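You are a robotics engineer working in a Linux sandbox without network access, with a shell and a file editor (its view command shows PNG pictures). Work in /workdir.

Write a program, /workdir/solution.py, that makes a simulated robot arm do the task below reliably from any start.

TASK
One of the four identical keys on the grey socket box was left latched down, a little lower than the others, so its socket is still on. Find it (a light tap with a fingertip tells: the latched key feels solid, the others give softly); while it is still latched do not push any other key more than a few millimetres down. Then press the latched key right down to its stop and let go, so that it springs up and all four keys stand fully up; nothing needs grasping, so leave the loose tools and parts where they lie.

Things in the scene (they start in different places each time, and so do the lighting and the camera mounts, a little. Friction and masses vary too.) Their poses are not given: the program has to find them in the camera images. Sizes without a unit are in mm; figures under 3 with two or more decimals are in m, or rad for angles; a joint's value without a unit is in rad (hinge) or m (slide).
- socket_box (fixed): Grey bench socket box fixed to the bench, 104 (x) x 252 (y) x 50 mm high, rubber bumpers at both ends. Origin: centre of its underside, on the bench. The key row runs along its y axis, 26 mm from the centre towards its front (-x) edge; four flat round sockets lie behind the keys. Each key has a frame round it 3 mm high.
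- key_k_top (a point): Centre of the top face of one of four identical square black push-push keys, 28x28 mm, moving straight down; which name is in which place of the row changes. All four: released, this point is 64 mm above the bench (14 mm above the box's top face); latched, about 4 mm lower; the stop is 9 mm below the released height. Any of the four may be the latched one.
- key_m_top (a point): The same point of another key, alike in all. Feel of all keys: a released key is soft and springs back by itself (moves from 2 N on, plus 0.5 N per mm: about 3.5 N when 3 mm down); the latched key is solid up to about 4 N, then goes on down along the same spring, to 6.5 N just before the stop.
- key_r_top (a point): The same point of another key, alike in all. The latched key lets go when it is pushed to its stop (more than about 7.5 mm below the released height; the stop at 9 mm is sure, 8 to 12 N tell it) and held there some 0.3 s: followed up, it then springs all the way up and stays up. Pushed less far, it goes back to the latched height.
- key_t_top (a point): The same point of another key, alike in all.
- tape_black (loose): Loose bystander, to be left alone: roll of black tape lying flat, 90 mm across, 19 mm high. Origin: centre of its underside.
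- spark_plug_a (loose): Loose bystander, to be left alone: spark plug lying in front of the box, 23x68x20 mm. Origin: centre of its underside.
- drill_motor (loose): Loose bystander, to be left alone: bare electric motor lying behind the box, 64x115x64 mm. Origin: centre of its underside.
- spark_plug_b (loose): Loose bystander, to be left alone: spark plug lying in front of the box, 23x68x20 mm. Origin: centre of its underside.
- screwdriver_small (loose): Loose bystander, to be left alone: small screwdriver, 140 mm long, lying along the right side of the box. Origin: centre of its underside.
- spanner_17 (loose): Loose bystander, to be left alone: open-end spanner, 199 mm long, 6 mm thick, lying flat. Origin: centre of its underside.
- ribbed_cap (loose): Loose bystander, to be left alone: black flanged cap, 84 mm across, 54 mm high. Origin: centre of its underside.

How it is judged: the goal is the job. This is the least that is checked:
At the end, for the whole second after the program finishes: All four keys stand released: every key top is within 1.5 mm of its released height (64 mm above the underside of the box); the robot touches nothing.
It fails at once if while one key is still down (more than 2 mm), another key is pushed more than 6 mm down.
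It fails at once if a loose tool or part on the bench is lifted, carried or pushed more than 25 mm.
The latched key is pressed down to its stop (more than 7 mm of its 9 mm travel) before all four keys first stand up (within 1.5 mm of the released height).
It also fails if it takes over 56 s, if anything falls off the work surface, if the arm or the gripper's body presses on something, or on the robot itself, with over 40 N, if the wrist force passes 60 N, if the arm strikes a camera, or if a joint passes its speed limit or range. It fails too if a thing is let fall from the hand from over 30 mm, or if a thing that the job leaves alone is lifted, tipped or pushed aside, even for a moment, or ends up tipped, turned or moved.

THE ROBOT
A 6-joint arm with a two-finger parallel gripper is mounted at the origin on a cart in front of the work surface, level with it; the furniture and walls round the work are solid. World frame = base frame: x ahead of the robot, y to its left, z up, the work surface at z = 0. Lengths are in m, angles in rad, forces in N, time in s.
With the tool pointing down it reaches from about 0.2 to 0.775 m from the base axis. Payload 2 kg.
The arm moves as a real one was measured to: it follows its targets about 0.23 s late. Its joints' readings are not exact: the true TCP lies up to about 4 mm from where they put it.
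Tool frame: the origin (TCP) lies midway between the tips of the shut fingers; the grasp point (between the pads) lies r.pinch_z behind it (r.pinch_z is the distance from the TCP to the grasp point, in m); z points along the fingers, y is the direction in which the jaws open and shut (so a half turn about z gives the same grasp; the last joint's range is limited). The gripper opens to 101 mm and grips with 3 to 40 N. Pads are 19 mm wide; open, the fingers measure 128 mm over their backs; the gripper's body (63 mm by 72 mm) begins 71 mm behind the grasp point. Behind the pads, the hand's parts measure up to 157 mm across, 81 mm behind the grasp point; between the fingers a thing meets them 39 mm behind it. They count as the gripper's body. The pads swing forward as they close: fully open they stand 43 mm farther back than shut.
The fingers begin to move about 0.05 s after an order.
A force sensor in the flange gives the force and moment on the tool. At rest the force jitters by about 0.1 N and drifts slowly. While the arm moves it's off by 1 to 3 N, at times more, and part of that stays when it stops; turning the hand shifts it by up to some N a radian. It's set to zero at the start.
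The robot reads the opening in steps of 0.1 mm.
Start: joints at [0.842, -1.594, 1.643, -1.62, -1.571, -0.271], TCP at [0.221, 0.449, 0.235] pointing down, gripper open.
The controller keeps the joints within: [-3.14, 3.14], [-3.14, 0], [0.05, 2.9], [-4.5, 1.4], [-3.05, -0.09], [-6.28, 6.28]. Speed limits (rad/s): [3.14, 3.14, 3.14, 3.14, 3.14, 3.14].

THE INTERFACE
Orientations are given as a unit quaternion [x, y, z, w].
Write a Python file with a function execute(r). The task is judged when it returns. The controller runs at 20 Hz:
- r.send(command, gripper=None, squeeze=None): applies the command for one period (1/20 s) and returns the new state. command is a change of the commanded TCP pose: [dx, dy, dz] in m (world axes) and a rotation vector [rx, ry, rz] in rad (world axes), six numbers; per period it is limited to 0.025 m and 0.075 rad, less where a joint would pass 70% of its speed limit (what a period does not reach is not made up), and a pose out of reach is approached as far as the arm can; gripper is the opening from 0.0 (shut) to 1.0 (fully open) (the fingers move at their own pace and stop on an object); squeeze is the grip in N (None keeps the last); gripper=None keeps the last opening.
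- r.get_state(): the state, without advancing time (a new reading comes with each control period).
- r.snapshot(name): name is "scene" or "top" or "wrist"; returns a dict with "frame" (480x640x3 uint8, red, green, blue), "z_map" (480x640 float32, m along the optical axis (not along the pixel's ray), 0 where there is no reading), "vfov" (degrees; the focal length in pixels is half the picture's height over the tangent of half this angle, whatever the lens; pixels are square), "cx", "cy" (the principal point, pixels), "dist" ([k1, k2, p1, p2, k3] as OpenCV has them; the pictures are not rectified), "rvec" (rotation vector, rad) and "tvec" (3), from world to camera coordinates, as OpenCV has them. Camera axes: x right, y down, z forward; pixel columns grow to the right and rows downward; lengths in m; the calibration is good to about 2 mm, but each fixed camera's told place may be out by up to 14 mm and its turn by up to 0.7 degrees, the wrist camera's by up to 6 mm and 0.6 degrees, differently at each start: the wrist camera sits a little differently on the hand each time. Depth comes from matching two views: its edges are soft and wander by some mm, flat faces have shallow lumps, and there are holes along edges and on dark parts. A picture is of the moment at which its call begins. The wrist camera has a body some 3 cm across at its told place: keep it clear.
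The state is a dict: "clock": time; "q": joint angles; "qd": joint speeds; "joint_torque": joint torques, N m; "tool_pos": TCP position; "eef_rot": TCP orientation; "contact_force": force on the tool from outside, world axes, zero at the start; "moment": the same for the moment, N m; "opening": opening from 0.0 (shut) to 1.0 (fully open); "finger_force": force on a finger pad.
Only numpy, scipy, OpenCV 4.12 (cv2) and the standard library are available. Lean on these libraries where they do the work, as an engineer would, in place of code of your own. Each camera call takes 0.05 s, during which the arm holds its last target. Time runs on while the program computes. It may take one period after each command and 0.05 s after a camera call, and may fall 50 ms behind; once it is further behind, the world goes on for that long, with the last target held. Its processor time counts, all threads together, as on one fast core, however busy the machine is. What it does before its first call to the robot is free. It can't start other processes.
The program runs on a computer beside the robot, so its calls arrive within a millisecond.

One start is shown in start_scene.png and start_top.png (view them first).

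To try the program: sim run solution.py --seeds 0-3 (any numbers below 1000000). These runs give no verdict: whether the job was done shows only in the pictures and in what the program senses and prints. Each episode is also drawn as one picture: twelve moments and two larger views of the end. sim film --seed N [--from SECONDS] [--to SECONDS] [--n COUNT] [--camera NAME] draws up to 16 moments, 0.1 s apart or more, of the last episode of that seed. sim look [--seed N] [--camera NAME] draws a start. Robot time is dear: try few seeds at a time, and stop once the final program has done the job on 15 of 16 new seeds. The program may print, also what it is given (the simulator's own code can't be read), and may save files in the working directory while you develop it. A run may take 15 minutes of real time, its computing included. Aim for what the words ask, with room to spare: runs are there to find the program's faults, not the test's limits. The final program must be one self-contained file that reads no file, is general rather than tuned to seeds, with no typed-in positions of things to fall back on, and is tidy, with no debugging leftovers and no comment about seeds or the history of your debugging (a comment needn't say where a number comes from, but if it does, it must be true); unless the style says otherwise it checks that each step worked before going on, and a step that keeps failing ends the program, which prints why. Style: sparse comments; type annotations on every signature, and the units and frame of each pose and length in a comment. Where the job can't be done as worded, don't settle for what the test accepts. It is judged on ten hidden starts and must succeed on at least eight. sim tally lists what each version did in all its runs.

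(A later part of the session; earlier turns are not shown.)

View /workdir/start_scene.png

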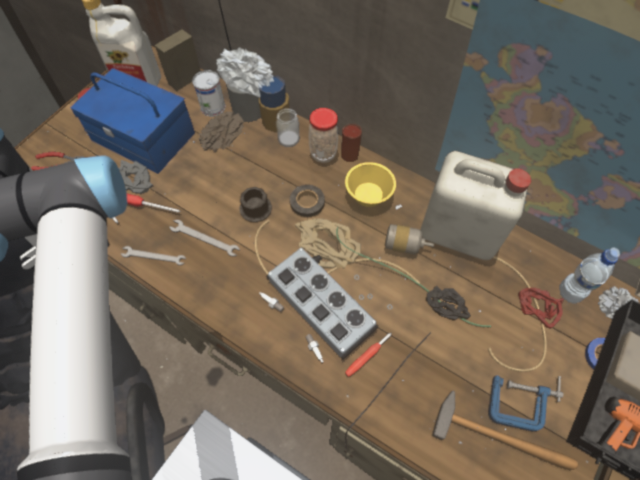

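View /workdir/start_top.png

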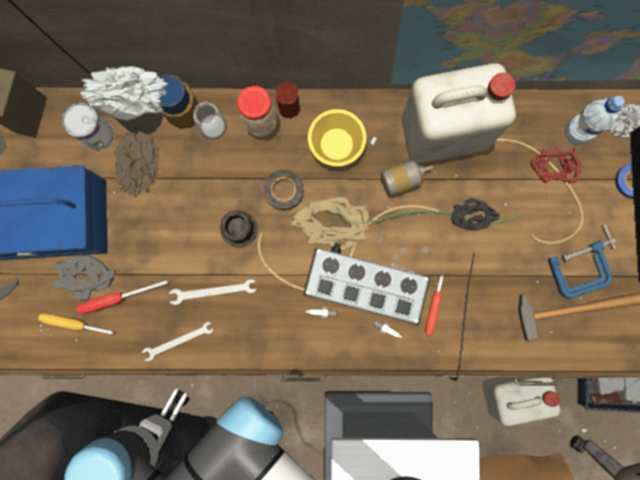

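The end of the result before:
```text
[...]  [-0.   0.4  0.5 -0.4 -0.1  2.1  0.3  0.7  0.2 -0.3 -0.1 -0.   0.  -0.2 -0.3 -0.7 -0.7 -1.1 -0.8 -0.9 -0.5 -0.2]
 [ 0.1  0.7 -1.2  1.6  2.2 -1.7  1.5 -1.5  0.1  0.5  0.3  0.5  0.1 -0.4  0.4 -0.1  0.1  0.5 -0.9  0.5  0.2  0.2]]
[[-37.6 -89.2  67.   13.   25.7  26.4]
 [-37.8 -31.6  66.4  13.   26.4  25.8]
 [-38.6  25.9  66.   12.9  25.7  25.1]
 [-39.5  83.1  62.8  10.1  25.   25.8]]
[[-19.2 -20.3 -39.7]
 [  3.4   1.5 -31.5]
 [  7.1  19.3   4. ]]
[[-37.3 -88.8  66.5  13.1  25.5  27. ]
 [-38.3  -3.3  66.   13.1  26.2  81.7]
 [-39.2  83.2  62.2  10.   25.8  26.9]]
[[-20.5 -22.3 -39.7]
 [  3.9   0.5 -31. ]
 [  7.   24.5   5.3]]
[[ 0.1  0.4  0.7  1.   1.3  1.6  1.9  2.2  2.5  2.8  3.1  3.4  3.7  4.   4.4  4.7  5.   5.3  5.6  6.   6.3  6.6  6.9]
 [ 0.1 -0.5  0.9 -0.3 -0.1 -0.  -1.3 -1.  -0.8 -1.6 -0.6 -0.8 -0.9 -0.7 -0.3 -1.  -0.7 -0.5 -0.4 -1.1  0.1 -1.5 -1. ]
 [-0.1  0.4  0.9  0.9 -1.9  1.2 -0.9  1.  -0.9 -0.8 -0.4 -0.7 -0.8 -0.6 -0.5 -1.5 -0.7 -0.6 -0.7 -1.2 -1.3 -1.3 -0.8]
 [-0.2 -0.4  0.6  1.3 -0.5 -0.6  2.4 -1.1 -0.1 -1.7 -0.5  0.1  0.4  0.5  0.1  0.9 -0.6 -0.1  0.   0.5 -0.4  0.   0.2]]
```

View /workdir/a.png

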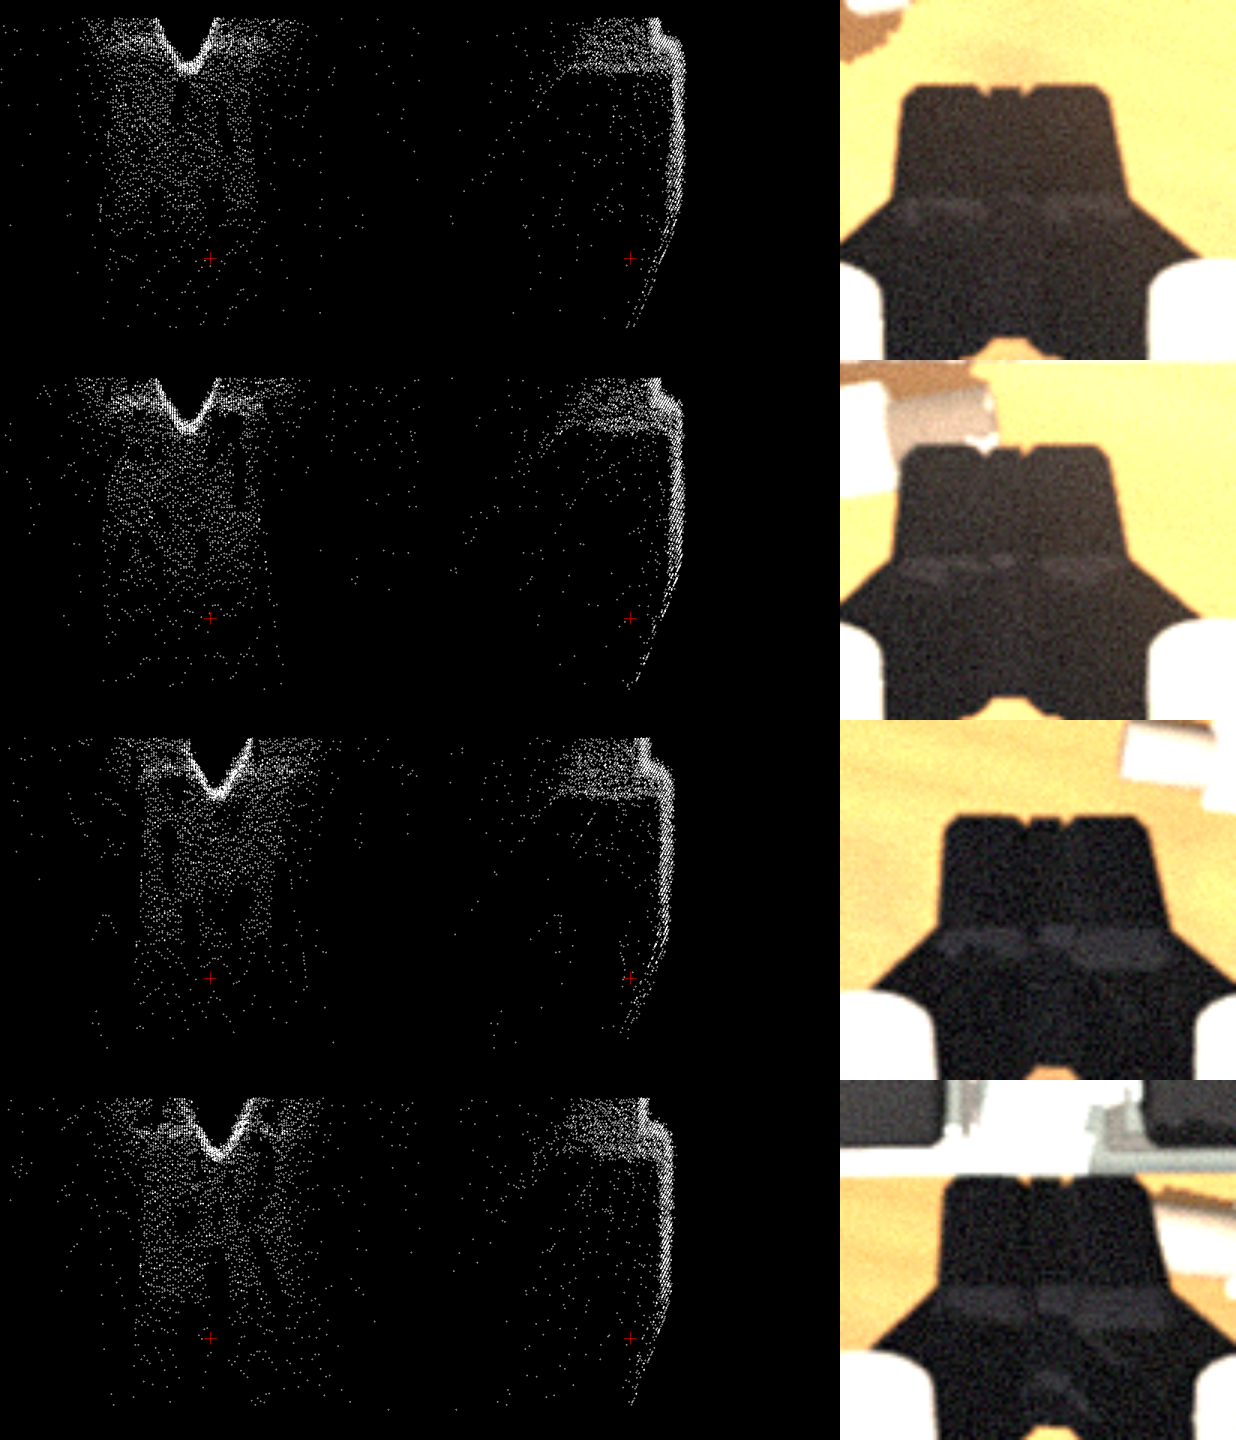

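```bash
cd /workdir; cat > probe3.py <<'E'
import pickle,time
def execute(r):
    np.set_printoptions(precision=1,suppress=True,linewidth=160)
    top=r.snapshot('top'); b=find_box(top)
    a=Arm(r); c,yaw=b[1],b[2]; ex=np.array([np.cos(yaw),np.sin(yaw)]); a.g=0
    a.move(np.r_[c-.055*ex,.125],down(yaw)); a.wait(.7)
    s=r.snapshot('wrist'); st=a.s; k,W=keys(s,c,yaw); print(k*1e3)
    L=tip(s,st); L=L[(L[:,2]>-.026)&(L[:,2]<-.01)]; x=np.median(L[:,0]); L=L[np.abs(L[:,0]-x)<.002]
    off=np.array([np.median(L[:,0])-.0095,np.percentile(L[:,1],[5,95]).mean(),0]); print(off*1e3)
    W=W-down(yaw).apply(off)
    i=np.argmin(k[:,3]); j=i-1 if i else 1
    for n in (j,i):
        a.move(W[n]+[0,0,.025]); a.move(W[n]+[0,0,.009]); a.wait(.6); f0=np.mean([l[9] for l in a.log[-4:]]); m=len(a.log)
        while a.p[2]>W[n,2]-.016:
            a.step(a.p-[0,0,.0002])
            if a.s['contact_force'][2]-f0>(2.2 if n==j else 9): break
        a.wait(.8); a.move(a.p+[0,0,.02],v=.02); a.wait(.4)
        print('key',n,f0)
        for l in a.log[m::2]: print(f"{l[0]:.2f} {l[3]*1e3:.2f} {l[6]*1e3:.2f} | {l[7]:.1f} {l[8]:.1f} {l[9]-f0:.2f}")
    a.move(np.r_[c-.055*ex,.125]); a.wait(.7); s2=r.snapshot('wrist'); print(keys(s2,c,yaw)[0]*1e3)
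    pickle.dump({'top':top,'b':b,'w':[(s,s,st),(s2,s2,a.s)],'log':np.array(a.log)},open(f"data/r_{time.time_ns()}.pkl","wb"))
E
cat base.py probe3.py > run3.py; sim run run3.py --seeds 4
```

```text
seed 4: ran (19.2 s)
  peaks (forces smoothed over 0.04 s; joint_speed as a share of its limit): {'wrist_N': 26.49, 'joint_speed': 0.18}
  printed:
    [[ -9.6 -90.3  57.2  10.2  26.5  26.6]
     [ -9.9 -32.1  60.5  13.3  25.5  25.3]
     [-10.6  25.3  60.7  13.3  25.   24.6]
     [-11.2  82.6  60.8  13.2  25.5  26. ]]
    [1.4 0.9 0. ]
    key 1 0.18947893282990017
    5.25 69.33 69.57 | 0.6 3.6 -0.05
    5.35 68.93 69.49 | 0.6 3.3 0.12
    5.45 68.53 69.27 | 0.3 3.7 -0.39
    5.55 68.13 68.95 | 0.5 3.4 0.20
    5.65 67.73 68.59 | 0.9 3.6 -0.16
    5.75 67.33 68.20 | 0.7 3.5 0.02
    5.85 66.93 67.81 | 0.2 3.6 0.14
    5.95 66.53 67.41 | 0.3 3.4 -0.03
    6.05 66.13 67.01 | 0.7 3.6 -0.10
    6.15 65.73 66.61 | 0.7 3.5 -0.36
    6.25 65.33 66.21 | 0.4 3.1 0.04
    6.35 64.93 65.81 | 0.2 2.9 0.10
    6.45 64.53 65.41 | 0.6 3.1 0.04
    6.55 64.13 65.01 | 0.6 2.9 0.14
    6.65 63.73 64.64 | -0.2 3.2 2.21
    6.75 63.73 64.30 | -0.3 3.3 1.92
    6.85 63.73 64.04 | -0.3 3.4 2.19
    6.95 63.73 63.92 | -0.0 3.3 2.37
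    7.05 63.73 63.86 | -0.3 3.4 2.51
    7.15 63.73 63.83 | -0.2 3.1 2.61
    7.25 63.73 63.82 | -0.3 3.2 2.39
    7.35 63.73 63.82 | -0.3 3.2 2.40
    7.45 63.73 63.81 | -0.4 3.0 2.37
    7.55 63.96 63.82 | -0.2 3.2 2.41
    7.65 64.64 63.90 | -0.1 3.3 2.24
    7.75 65.68 64.19 | -0.2 3.3 1.72
    7.85 67.03 64.81 | 1.2 3.2 0.09
    7.95 68.63 65.71 | 0.7 4.2 -0.42
    8.05 70.40 66.96 | 1.1 3.3 -0.39
    8.15 72.28 68.45 | 0.5 2.9 -0.31
    8.25 74.21 70.13 | 0.9 3.6 -0.11
    8.35 76.12 71.94 | 0.3 3.8 -0.58
    8.45 77.96 73.81 | 0.0 3.6 -0.50
    8.55 79.65 75.69 | 0.2 3.3 -0.90
    8.65 81.13 77.49 | 0.8 2.9 -0.68
    8.75 82.33 79.16 | 0.5 3.4 -0.99
    8.85 83.20 80.63 | 0.2 3.4 -0.59
    8.95 83.66 81.85 | 0.8 3.3 -0.14
    9.05 83.73 82.74 | -0.1 3.4 -0.15
    9.15 83.73 83.27 | 0.6 3.4 -0.20
    9.25 83.73 83.53 | 0.6 3.2 -0.22
    9.35 83.73 83.63 | 0.1 3.2 -0.09
    key 0 0.3539529422905878
    10.85 66.02 66.26 | 0.2 3.7 -0.12
    10.95 65.62 66.18 | 0.3 3.4 0.28
    11.05 65.22 65.96 | 0.2 3.6 0.26
    11.15 64.82 65.64 | 0.3 3.3 0.08
    11.25 64.42 65.28 | 0.4 3.5 -0.08
    11.35 64.02 64.89 | 0.1 3.2 -0.25
    11.45 63.62 64.50 | 0.5 3.8 0.08
    11.55 63.22 64.10 | 0.5 3.5 0.07
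    11.65 62.82 63.71 | 0.5 3.2 -0.17
    11.75 62.42 63.31 | 0.5 3.4 -0.05
    11.85 62.02 62.91 | 0.5 3.3 0.37
    11.95 61.62 62.51 | 0.5 3.4 0.22
    12.05 61.22 62.11 | 0.5 3.2 0.18
    12.15 60.82 61.71 | 0.5 3.2 0.06
    12.25 60.42 61.36 | 0.2 4.2 1.52
    12.35 60.02 61.01 | -0.3 3.9 2.92
    12.45 59.62 60.63 | -0.7 3.8 2.76
    12.55 59.22 60.23 | -0.4 3.8 2.81
    12.65 58.82 59.84 | -0.5 4.2 3.35
    12.75 58.42 59.44 | -1.3 3.9 3.61
    12.85 58.02 59.04 | -1.1 3.7 3.65
    12.95 57.62 58.70 | -1.6 3.8 4.64
    13.05 57.22 58.32 | -1.7 4.0 5.34
    13.15 56.82 57.93 | -1.6 3.9 4.99
    13.25 56.42 57.54 | -1.6 4.3 5.57
    13.35 56.02 57.15 | -2.0 4.1 5.83
    13.45 55.62 56.76 | -1.6 4.1 6.03
    13.55 55.22 56.36 | -1.9 4.0 5.86
    13.65 54.82 55.97 | -2.0 4.3 6.05
    13.75 54.42 55.62 | -3.8 4.5 10.72
    13.85 54.42 55.50 | -7.0 5.8 17.54
    13.95 54.42 55.44 | -8.9 6.5 21.33
    14.05 54.42 55.41 | -9.5 6.4 22.76
    14.15 54.42 55.40 | -9.9 6.6 23.65
    14.25 54.42 55.39 | -10.0 6.7 23.79
    14.35 54.42 55.39 | -9.9 6.7 24.10
    14.45 54.42 55.39 | -10.3 6.6 23.92
    14.55 54.42 55.39 | -10.2 6.9 24.00
    14.65 54.67 55.39 | -10.3 6.7 23.95
    14.75 55.39 55.43 | -9.0 6.3 21.43
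    14.85 56.50 55.56 | -6.1 4.9 13.95
    14.95 57.93 55.87 | -2.2 4.1 5.94
    15.05 59.60 56.78 | -1.8 3.5 4.96
    15.15 61.46 58.06 | -1.6 3.8 3.98
    15.25 63.42 59.61 | -1.1 3.6 3.54
    15.35 65.42 61.33 | -0.7 2.8 2.45
    15.45 67.38 63.18 | -0.8 3.9 2.48
    15.55 69.23 65.07 | 0.4 2.9 -0.65
    15.65 70.91 66.92 | 0.5 3.4 -0.55
    15.75 72.34 68.74 | -0.1 3.4 -0.38
    15.85 73.45 70.40 | 0.3 3.0 -0.13
    15.95 74.16 71.83 | 0.5 2.9 -1.09
    16.05 74.42 72.95 | -0.1 3.1 -0.95
    16.15 74.42 73.70 | 0.0 3.1 -0.25
    16.25 74.42 74.10 | -0.3 3.1 -0.77
    16.35 74.42 74.29 | -0.1 2.9 -0.92
    16.45 74.42 74.36 | 0.0 3.1 -0.74
    [[ -9.1 -90.   60.3  13.2  25.4  26.4]
     [-10.1 -32.1  60.5  13.3  26.1  25.4]
     [-10.6  24.9  60.7  13.3  25.1  24.8]
     [-11.4  82.5  60.8  13.2  25.8  25.6]]
seed 4 drawn, picture: /workdir/pics/film_7_4.png
1 run
```

```bash
cd /workdir; cat > solution.py <<'E'
"""Release the latched key of the socket box: look, confirm by tapping, press, look again.

Units are m, rad, N and s. Frames: world (the robot's base, z up from the bench), tool
(origin at the TCP, z along the fingers) and box (origin under the box's centre, z up,
y along the key row, x away from the robot).
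"""
from dataclasses import dataclass
from typing import Any, Callable

import cv2
import numpy as np
from scipy.spatial.transform import Rotation

PERIOD = 0.05  # s
UP = np.array([0.0, 0.0, 1.0])  # world

BOX_SIZE = np.array([0.104, 0.252])  # m, box x and y
LID_Z = 0.050  # m, world
KEY_Z = 0.064  # m, world: top of a released key
KEY_WIDTH = 0.028  # m, box x and y
KEY_RISE = KEY_Z - LID_Z  # m above the lid
PAD_HALF_WIDTH = 0.0095  # m, tool x

# m, box frame: TCP positions from which the fingers do not hide the keys
VIEWS = np.array([[-0.062, 0.0, 0.125], [-0.075, 0.02, 0.14], [-0.07, -0.02, 0.11]])
HOVER_Z = KEY_Z + 0.008  # m, world: where a tap starts
TRAVEL_Z = KEY_Z + 0.020  # m, world: for moves from key to key
TAP_FLOOR_Z = KEY_Z - 0.010  # m, world: a tap that gets this low has missed

LATCH_DROP = 0.002  # m, world z: a key this much below another is the latched one
LEVEL_TOLERANCE = 0.0012  # m, world z: greatest spread of four released keys
CREEP_DEPTH = 0.008  # m below the released height: the press slows down here
MAX_DEPTH = 0.011  # m below the released height

TAP_SPEED, CREEP_SPEED, RISE_SPEED, TRAVEL_SPEED = 0.004, 0.001, 0.02, 0.25  # m/s
TURN_SPEED = 0.7  # rad/s
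TOUCH_FORCE, STOP_FORCE, PRESS_LIMIT, COLLISION_FORCE = 1.3, 8.0, 14.0, 20.0  # N
HOLD_TIME = 0.8  # s
ATTEMPTS = 3
LAST_ATTEMPT_START = 30.0  # s


class StepFailed(Exception):
    pass


@dataclass
class Box:
    origin: np.ndarray  # m, world
    turn: Rotation  # box to world

    def to_world(self, points: np.ndarray) -> np.ndarray:
        return self.turn.apply(points) + self.origin

    def from_world(self, points: np.ndarray) -> np.ndarray:
        return self.turn.inv().apply(points - self.origin)


@dataclass
class Key:
    xy: np.ndarray  # m, world: centre of the top face
    rise: float  # m above the lid

    def at(self, z: float) -> np.ndarray:
        """The point (m, world) on the key's axis at height z (m, world)."""
        return np.append(self.xy, z)


class Arm:
    def __init__(self, robot: Any) -> None:
        self.robot = robot
        self.state = robot.get_state()
        self.target = np.array(self.state["tool_pos"])  # m, world: commanded TCP
        self.turn = Rotation.from_quat(self.state["eef_rot"])  # commanded, tool to world

    @property
    def z(self) -> float:  # m, world: measured TCP height
        return float(self.state["tool_pos"][2])

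    @property
    def force(self) -> float:  # N, world z
        return float(self.state["contact_force"][2])

    def step(self, target: np.ndarray, turn: Rotation) -> None:
        """Command a TCP pose (m, world) for one period, fingers shut."""
        command = np.r_[target - self.target, (turn * self.turn.inv()).as_rotvec()]
        self.state = self.robot.send(command, gripper=0.0)
        self.target, self.turn = target, turn

    def hold(self, seconds: float) -> float:
        """Stand still; returns the upward force (N) over the last 0.2 s."""
        forces = []
        for _ in range(round(seconds / PERIOD)):
            self.step(self.target, self.turn)
            forces.append(self.force)
        return float(np.mean(forces[-4:]))

    def move(self, goal: np.ndarray, turn: Rotation | None = None,
             speed: float = TRAVEL_SPEED) -> None:
        """Glide in a straight line to a TCP pose (m, world)."""
        start, start_turn = self.target, self.turn
        shift = goal - start
        swing = np.zeros(3) if turn is None else (turn * start_turn.inv()).as_rotvec()
        retreating = shift[2] > np.linalg.norm(shift[:2])
        seconds = 1.5 * max(np.linalg.norm(shift) / speed, np.linalg.norm(swing) / TURN_SPEED, 0.25)
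        for t in np.linspace(0.0, 1.0, int(np.ceil(seconds / PERIOD)) + 1)[1:]:
            share = t * t * (3.0 - 2.0 * t)
            self.step(start + share * shift, Rotation.from_rotvec(share * swing) * start_turn)
            if not retreating and np.linalg.norm(self.state["contact_force"]) > COLLISION_FORCE:
                raise StepFailed("the hand ran into something")

    def settle(self) -> float:
        """Wait for the arm to arrive; returns the upward force (N) at rest."""
        force = self.hold(0.7)
        if np.linalg.norm(self.state["tool_pos"] - self.target) > 0.002:  # m, world
            raise StepFailed("the arm did not reach its target")
        return force

    def lower(self, floor: float, speed: float, done: Callable[[], bool]) -> bool:
        """Go down until done(); False if the floor (m, world z) comes first."""
        while self.target[2] > floor:
            self.step(self.target - UP * speed * PERIOD, self.turn)
            if done():
                return True
        return False

    def rise(self, speed: float = TRAVEL_SPEED) -> None:
        if self.target[2] < TRAVEL_Z:
            self.move(np.append(self.target[:2], TRAVEL_Z), speed=speed)


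def point_cloud(shot: dict) -> np.ndarray:
    """One point (m, world) per pixel, NaN where there is no depth."""
    depth = np.where(shot["z_map"] > 0, shot["z_map"], np.nan)  # m, camera z
    rows, cols = depth.shape
    focal = rows / 2 / np.tan(np.radians(shot["vfov"]) / 2)
    matrix = np.array([[focal, 0, shot["cx"]], [0, focal, shot["cy"]], [0, 0, 1]])
    pixels = np.dstack(np.meshgrid(np.arange(cols), np.arange(rows))).astype(np.float32)
    rays = cv2.undistortPoints(pixels.reshape(-1, 1, 2), matrix, np.asarray(shot["dist"]))
    points = np.dstack([rays.reshape(rows, cols, 2), np.ones_like(depth)]) * depth[..., None]
    return (points - shot["tvec"]) @ Rotation.from_rotvec(shot["rvec"]).as_matrix()


def height_above_plane(points: np.ndarray, samples: np.ndarray, tolerance: float) -> np.ndarray:
    """Height (m) of points over the main level plane of samples (both m, one z-up frame)."""
    if len(samples) < 200:
        raise StepFailed("too few depth readings")
    design = np.c_[samples[:, :2], np.ones(len(samples))]
    plane = np.array([0.0, 0.0, np.median(samples[:, 2])])
    for factor in (8, 4, 2, 1.5, 1):
        near = np.abs(design @ plane - samples[:, 2]) < factor * tolerance
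        plane = np.linalg.lstsq(design[near], samples[near, 2], rcond=None)[0]
    return points[..., 2] - points[..., :2] @ plane[:2] - plane[2]


def find_box(shot: dict) -> Box:
    """Find the plateau of the box's height and outline in the top camera's picture."""
    points = point_cloud(shot)  # m, world
    bench = points[np.abs(points[..., 2]) < 0.03][::20]  # m, world
    height = height_above_plane(points, bench, 0.004)  # m above the bench
    plateau = ((height > LID_Z - 0.014) & (height < KEY_Z + 0.016)).astype(np.uint8)
    plateau = cv2.morphologyEx(plateau, cv2.MORPH_CLOSE, np.ones((3, 3), np.uint8))
    disc = cv2.getStructuringElement(cv2.MORPH_ELLIPSE, (15, 15))
    count, labels = cv2.connectedComponents(cv2.morphologyEx(plateau, cv2.MORPH_OPEN, disc))
    box, least_misfit = None, 0.06  # m, summed over box x and y
    for label in range(1, count):
        patch = points[(labels == label) & np.isfinite(height)][:, :2]  # m, world
        centre, sides, degrees = cv2.minAreaRect(patch.astype(np.float32))
        misfit = np.abs(np.sort(sides) - BOX_SIZE).sum()
        if misfit < least_misfit:
            degrees += 90 * (sides[0] > sides[1])
            turn = Rotation.from_euler("z", (degrees + 90) % 180 - 90, degrees=True)
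            box, least_misfit = Box(np.append(centre, 0.0), turn), misfit
    if box is None:
        raise StepFailed("the top camera shows nothing of the box's size")
    return box


def camera_error(points: np.ndarray, state: dict) -> np.ndarray:
    """Sideways shift (m, world) of wrist points (m, world), told by the shut fingers in them."""
    turn = Rotation.from_quat(state["eef_rot"])  # tool to world
    local = turn.inv().apply(points - state["tool_pos"])  # m, tool
    side = local[np.all(np.abs(local - [PAD_HALF_WIDTH, 0.0, -0.018]) < [0.02, 0.03, 0.008], axis=1)]
    if len(side) < 100:
        raise StepFailed("the wrist camera does not show the fingertips")
    side_x = np.median(side[:, 0])  # m, tool
    side_y = np.percentile(side[np.abs(side[:, 0] - side_x) < 0.002, 1], [5, 95]).mean()  # m, tool
    return turn.apply([side_x - PAD_HALF_WIDTH, side_y, 0.0])


def find_keys(shot: dict, state: dict, box: Box) -> list[Key]:
    """The four keys in a wrist picture, in their order along the row."""
    points = point_cloud(shot)[shot["z_map"] > 0]  # m, world
    local = box.from_world(points - camera_error(points, state))  # m, box
    reach = BOX_SIZE / 2 + 0.03  # m, box x and y
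    local = local[np.all(np.abs(local - UP * (LID_Z + 0.005)) < np.append(reach, 0.025), axis=1)]
    rise = height_above_plane(local, local[::5], 0.0007)  # m above the lid
    raised = np.abs(rise - KEY_RISE + 0.0015) < 0.0055
    local, rise = local[raised], rise[raised]

    cell = 0.001  # m, box x and y
    rows, cols = ((local[:, :2] + reach) / cell).astype(int).T
    grid = np.zeros((2 * reach / cell).astype(int) + 1, np.uint8)
    grid[rows, cols] = 1
    grid = cv2.morphologyEx(grid, cv2.MORPH_CLOSE, np.ones((9, 9), np.uint8))
    count, labels = cv2.connectedComponents(grid)
    found = []  # m: box x, box y, height above the lid
    for label in range(1, count):
        blob = labels[rows, cols] == label
        if blob.sum() < 200:
            continue
        level = np.median(rise[blob])
        face = local[blob & (np.abs(rise - level) < 0.002), :2]
        low, high = np.percentile(face, [1, 99], axis=0)
        if np.all(np.abs(high - low - KEY_WIDTH) < 0.008):
            found.append(np.append((low + high) / 2, level))
    if len(found) != 4:
        raise StepFailed(f"the wrist camera shows {len(found)} keys, not 4")
    row = np.array(sorted(found, key=lambda key: key[1]))
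    if np.ptp(np.diff(row[:, :2], axis=0), axis=0).max() > 0.008:
        raise StepFailed("the keys seen do not form an even row")
    return [Key(box.to_world(key)[:2], float(key[2])) for key in row]


def retry(step: Callable[[int], Any]) -> Any:
    for attempt in range(ATTEMPTS - 1):
        try:
            return step(attempt)
        except StepFailed as failure:
            print(f"Trying again: {failure}.")
    return step(ATTEMPTS - 1)


def look(arm: Arm, box: Box, view: np.ndarray) -> list[Key]:
    """Measure the keys with the TCP at view (m, box)."""
    arm.move(box.to_world(view))
    arm.settle()
    if arm.state["opening"] > 0.02:
        raise StepFailed("the fingers did not shut")
    keys = find_keys(arm.robot.snapshot("wrist"), arm.state, box)
    print("Keys above the lid, mm:", *(f"{key.rise * 1000:.1f}" for key in keys))
    return keys


def hover(arm: Arm, key: Key) -> float:
    """Stop just above a key; returns the force reading (N, world z) with nothing touched."""
    if np.linalg.norm(arm.target[:2] - key.xy) > 0.001:  # m, world
        arm.rise()
        arm.move(key.at(TRAVEL_Z))
    arm.move(key.at(HOVER_Z))
    return arm.settle()


def tap(arm: Arm, key: Key) -> float:
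    """Touch a key lightly; returns the TCP height (m, world) at which it was met."""
    zero = hover(arm, key)
    while arm.lower(TAP_FLOOR_Z, TAP_SPEED, lambda: arm.force - zero > TOUCH_FORCE):
        met = arm.z
        # Motion alone can fake a touch; a real one lasts at rest.
        if arm.hold(0.5) - zero > TOUCH_FORCE:
            return met
    raise StepFailed("the fingertips met no key")


def feel_for_latched(arm: Arm, keys: list[Key]) -> tuple[Key, float]:
    """Tap until one key proves low; returns it and the released height (m, world, of the TCP)."""
    lowest, second, *others = np.argsort([key.rise for key in keys])
    met = {}  # m, world z
    for index in (second, lowest, *others):
        met[index] = tap(arm, keys[index])
        print(f"Key {index + 1} met at {met[index] * 1000:.1f} mm.")
        latched, released = min(met, key=met.get), max(met.values())
        if released - met[latched] > LATCH_DROP:
            return keys[latched], released
    raise StepFailed("no key feels lower than the others")


def press(arm: Arm, key: Key, released: float) -> None:
    """Push a key from the released height (m, world) to its stop, hold, and follow it up."""
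    zero = hover(arm, key)
    blocked = arm.lower(released - CREEP_DEPTH, TAP_SPEED, lambda: arm.force - zero > PRESS_LIMIT)
    if not blocked:
        arm.lower(released - MAX_DEPTH, CREEP_SPEED, lambda: arm.force - zero > STOP_FORCE)
    force = arm.hold(HOLD_TIME) - zero
    depth = released - arm.z  # m below the released height
    arm.rise(RISE_SPEED)
    print(f"Pressed {depth * 1000:.1f} mm down with {force:.1f} N.")


def all_up(keys: list[Key]) -> bool:
    rises = np.array([key.rise for key in keys])  # m above the lid
    return bool(np.ptp(rises) < LEVEL_TOLERANCE and rises.mean() > KEY_RISE - LATCH_DROP)


def release_latched_key(arm: Arm) -> None:
    box = retry(lambda _: find_box(arm.robot.snapshot("top")))
    fingers_down = box.turn * Rotation.from_euler("x", np.pi)  # tool to world
    arm.move(np.append(box.to_world(VIEWS[0])[:2], arm.target[2]), fingers_down)

    def survey() -> list[Key]:
        return retry(lambda attempt: look(arm, box, VIEWS[attempt]))

    keys = survey()
    for _ in range(ATTEMPTS):
        try:
            press(arm, *feel_for_latched(arm, keys))
            reason = "a key is still down after the press"
        except StepFailed as failure:
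            reason = str(failure)
            arm.rise(RISE_SPEED)
        keys = survey()
        if all_up(keys):
            return
        print(f"Not released: {reason}.")
        if arm.state["clock"] > LAST_ATTEMPT_START:
            break
    raise StepFailed(reason)


def execute(r: Any) -> None:
    arm = Arm(r)
    try:
        release_latched_key(arm)
        print("Done: all four keys stand up.")
    except StepFailed as failure:
        arm.rise(RISE_SPEED)
        arm.hold(0.5)
        print(f"Gave up: {failure}.")
E
python - <<'E'
import solution as S, pickle, glob, numpy as np, time
for f in sorted(glob.glob('data/[qr]_*')):
    d=pickle.load(open(f,'rb')); b=S.find_box(d['top'])
    for s,_,st in d['w']:
        try: t=time.time();k=S.find_keys(s,st,b); print([(np.round(x.xy*1e3,1).tolist(),round(x.rise*1e3,1)) for x in k],round(time.time()-t,2))
        except S.StepFailed as e: print(e)
E
sim run solution.py --seeds 5-7
```

```text
the wrist camera does not show the fingertips
[([501.4, 20.7], 13.1), ([486.1, 76.6], 13.1), ([470.4, 131.3], 10.2), ([455.8, 187.3], 13.2)] 0.05
[([501.8, 21.7], 13.2), ([486.7, 77.0], 13.1), ([471.3, 132.4], 10.2), ([455.9, 187.4], 13.2)] 0.05
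the wrist camera does not show the fingertips
[([482.9, -64.4], 13.1), ([469.7, -8.4], 13.0), ([455.9, 47.4], 13.0), ([442.2, 103.0], 10.2)] 0.05
the wrist camera shows 2 keys, not 4
[([478.4, -39.9], 10.3), ([493.2, 16.3], 13.4), ([507.4, 71.9], 13.4), ([521.6, 127.4], 13.3)] 0.04
[([478.9, -40.3], 13.3), ([492.9, 15.9], 13.3), ([507.1, 71.1], 13.4), ([521.3, 126.9], 13.3)] 0.04
seed 5: ran (25.6 s)
  peaks (forces smoothed over 0.04 s; joint_speed as a share of its limit): {'wrist_N': 11.07, 'joint_speed': 0.17}
  printed:
    Keys above the lid, mm: 13.2 10.3 13.1 13.2
    Key 3 met at 64.7 mm.
    Key 2 met at 61.3 mm.
    Pressed 9.1 mm down with 11.1 N.
    Keys above the lid, mm: 13.2 13.3 13.2 13.2
    Done: all four keys stand up.
seed 6: ran (26.0 s)
  peaks (forces smoothed over 0.04 s; joint_speed as a share of its limit): {'wrist_N': 11.69, 'joint_speed': 0.2}
  printed:
    Keys above the lid, mm: 13.3 13.3 13.2 10.3
    Key 3 met at 64.7 mm.
    Key 4 met at 61.3 mm.
    Pressed 9.1 mm down with 11.2 N.
    Keys above the lid, mm: 13.4 13.4 13.3 13.4
    Done: all four keys stand up.
seed 7: ran (26.25 s)
  peaks (forces smoothed over 0.04 s; joint_speed as a share of its limit): {'wrist_N': 11.75, 'joint_speed': 0.2}
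  printed:
    Keys above the lid, mm: 13.3 13.1 13.1 10.3
    Key 2 met at 64.7 mm.
    Key 4 met at 61.5 mm.
    Pressed 9.1 mm down with 11.5 N.
    Keys above the lid, mm: 13.1 13.1 13.1 13.3
    Done: all four keys stand up.
seed 5 drawn, picture: /workdir/pics/film_10_5.png
seed 6 drawn, picture: /workdir/pics/film_10_6.png
seed 7 drawn, picture: /workdir/pics/film_10_7.png
3 run
```

View /workdir/pics/film_10_5.png

```bash
cd /workdir; sim film --seed 6 --from 6 --to 24 --n 12 --camera wrist
```

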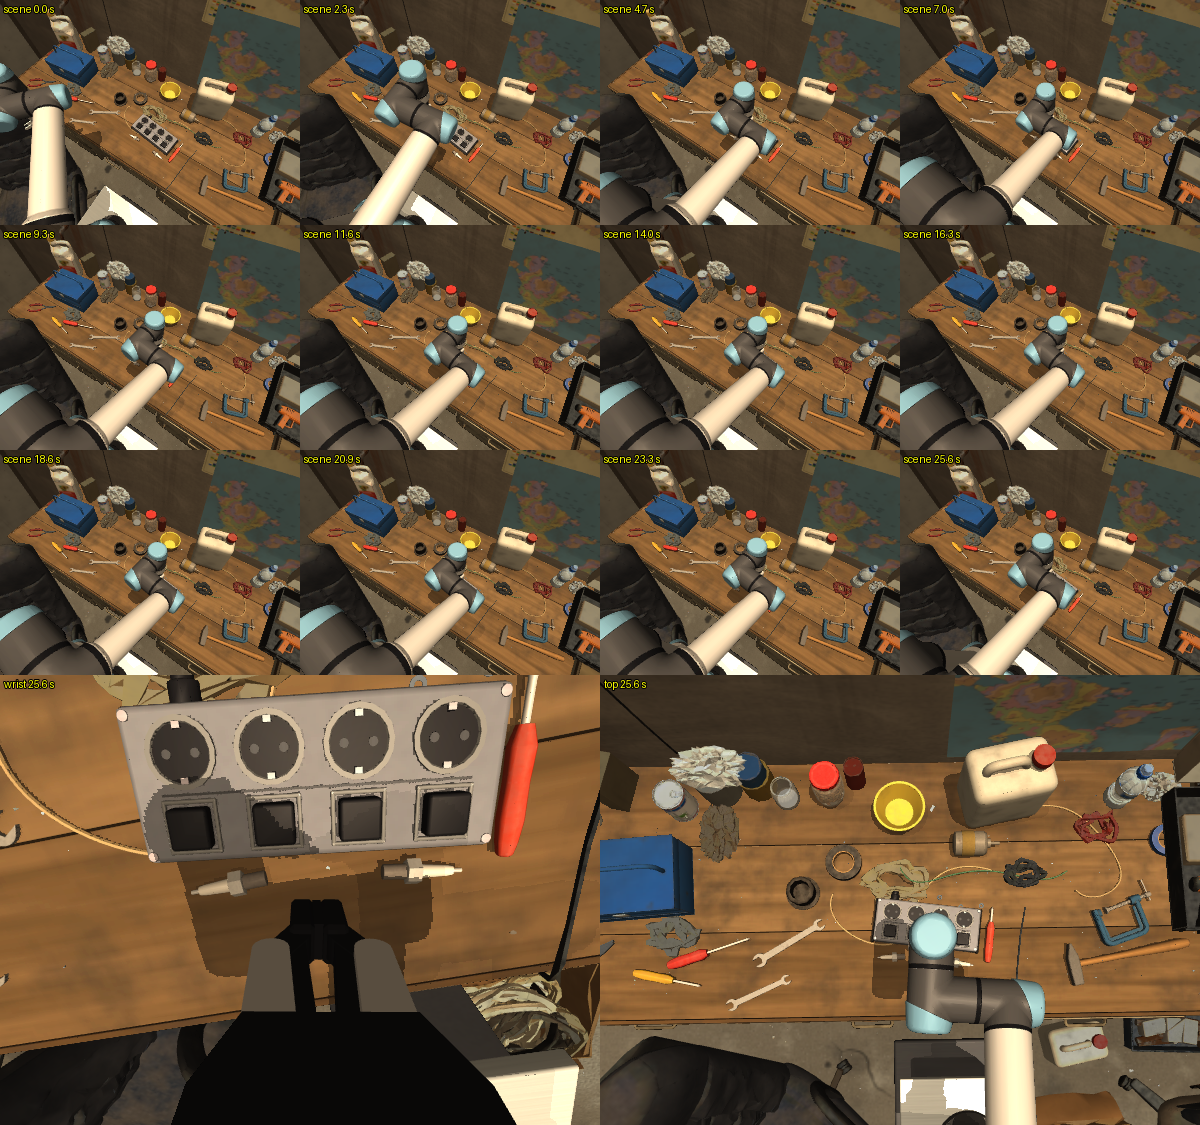

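```text
picture: /workdir/pics/part_0_6.png
```

View /workdir/pics/part_0_6.png

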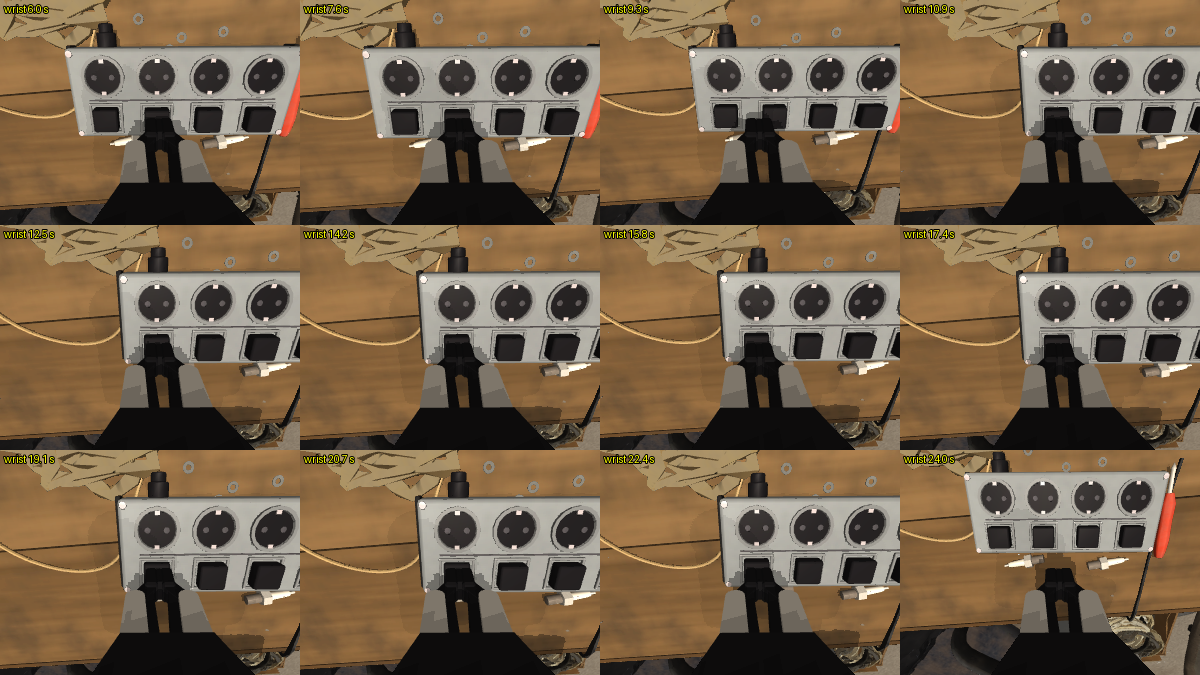

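```bash
cd /workdir; python - <<'E'
s=open('solution.py').read()
s=s.replace('''N.")


def all_up''','''N.")
    if depth < CREEP_DEPTH or force < STOP_FORCE:
        raise StepFailed("the key's stop was not felt")


def all_up''')
s=s.replace("LAST_ATTEMPT_START = 30.0","LAST_ATTEMPT_START = 28.0")
s=s.replace('''    def to_world(self, points: np.ndarray) -> np.ndarray:
''','''    def to_world(self, points: np.ndarray) -> np.ndarray:  # m, box to m, world
''').replace('''    def from_world(self, points: np.ndarray) -> np.ndarray:
''','''    def from_world(self, points: np.ndarray) -> np.ndarray:  # m, world to m, box
''').replace("shift = goal - start\n","shift = goal - start  # m, world\n").replace("met = arm.z\n","met = arm.z  # m, world\n").replace("< 0.0055\n","< 0.0055  # m: latched or released height\n").replace("key=lambda key: key[1]))\n","key=lambda key: key[1]))  # m, as found\n")
s=s.replace("VIEWS = np","VIEWS = np").replace("def rise(self, speed: float = TRAVEL_SPEED) -> None:\n","def rise(self, speed: float = TRAVEL_SPEED) -> None:  # m/s, world z\n")
open('solution.py','w').write(s)
E
sim run solution.py --seeds 100-107 | grep -v drawn
```

```text
seed 100: ran (26.25 s)
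  peaks (forces smoothed over 0.04 s; joint_speed as a share of its limit): {'wrist_N': 11.22, 'joint_speed': 0.18}
  printed:
    Keys above the lid, mm: 13.3 13.2 13.2 10.3
    Key 3 met at 64.5 mm.
    Key 4 met at 61.3 mm.
    Pressed 9.1 mm down with 10.8 N.
    Keys above the lid, mm: 13.4 13.1 13.2 13.2
    Done: all four keys stand up.
seed 101: ran (26.45 s)
  peaks (forces smoothed over 0.04 s; joint_speed as a share of its limit): {'wrist_N': 12.14, 'joint_speed': 0.2}
  printed:
    Keys above the lid, mm: 10.3 13.2 13.2 13.4
    Key 3 met at 64.7 mm.
    Key 1 met at 61.3 mm.
    Pressed 9.2 mm down with 11.3 N.
    Keys above the lid, mm: 13.2 13.2 13.0 13.2
    Done: all four keys stand up.
seed 102: ran (25.45 s)
  peaks (forces smoothed over 0.04 s; joint_speed as a share of its limit): {'wrist_N': 12.25, 'joint_speed': 0.19}
  printed:
    Keys above the lid, mm: 13.2 13.3 10.2 13.2
    Key 4 met at 64.7 mm.
    Key 3 met at 61.5 mm.
    Pressed 9.0 mm down with 11.9 N.
    Keys above the lid, mm: 13.2 13.2 13.2 13.3
    Done: all four keys stand up.
seed 103: ran (25.9 s)
  peaks (forces smoothed over 0.04 s; joint_speed as a share of its limit): {'wrist_N': 11.86, 'joint_speed': 0.19}
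  printed:
    Keys above the lid, mm: 13.2 10.2 13.2 13.1
    Key 4 met at 64.7 mm.
    Key 2 met at 61.5 mm.
    Pressed 9.1 mm down with 11.7 N.
    Keys above the lid, mm: 13.3 13.1 13.2 13.1
    Done: all four keys stand up.
seed 104: ran (26.4 s)
  peaks (forces smoothed over 0.04 s; joint_speed as a share of its limit): {'wrist_N': 12.26, 'joint_speed': 0.21}
  printed:
    Keys above the lid, mm: 13.1 13.0 13.0 10.2
    Key 2 met at 64.7 mm.
    Key 4 met at 61.5 mm.
    Pressed 9.0 mm down with 11.6 N.
    Keys above the lid, mm: 13.2 13.1 13.2 13.3
    Done: all four keys stand up.
seed 105: ran (26.15 s)
  peaks (forces smoothed over 0.04 s; joint_speed as a share of its limit): {'wrist_N': 12.31, 'joint_speed': 0.19}
  printed:
    Keys above the lid, mm: 13.2 13.2 13.3 10.3
    Key 2 met at 64.7 mm.
    Key 4 met at 61.5 mm.
    Pressed 9.1 mm down with 11.6 N.
    Keys above the lid, mm: 13.2 13.3 13.3 13.3
    Done: all four keys stand up.
seed 106: ran (25.8 s)
  peaks (forces smoothed over 0.04 s; joint_speed as a share of its limit): {'wrist_N': 11.8, 'joint_speed': 0.2}
  printed:
    Keys above the lid, mm: 13.3 13.2 10.2 13.3
    Key 2 met at 64.7 mm.
    Key 3 met at 61.3 mm.
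    Pressed 9.2 mm down with 11.1 N.
    Keys above the lid, mm: 13.2 13.3 13.2 13.3
    Done: all four keys stand up.
seed 107: ran (26.25 s)
  peaks (forces smoothed over 0.04 s; joint_speed as a share of its limit): {'wrist_N': 12.01, 'joint_speed': 0.2}
  printed:
    Keys above the lid, mm: 10.3 13.3 13.3 13.3
    Key 3 met at 64.7 mm.
    Key 1 met at 61.5 mm.
    Pressed 9.2 mm down with 11.6 N.
    Keys above the lid, mm: 13.3 13.2 13.3 13.2
    Done: all four keys stand up.
8 run
```

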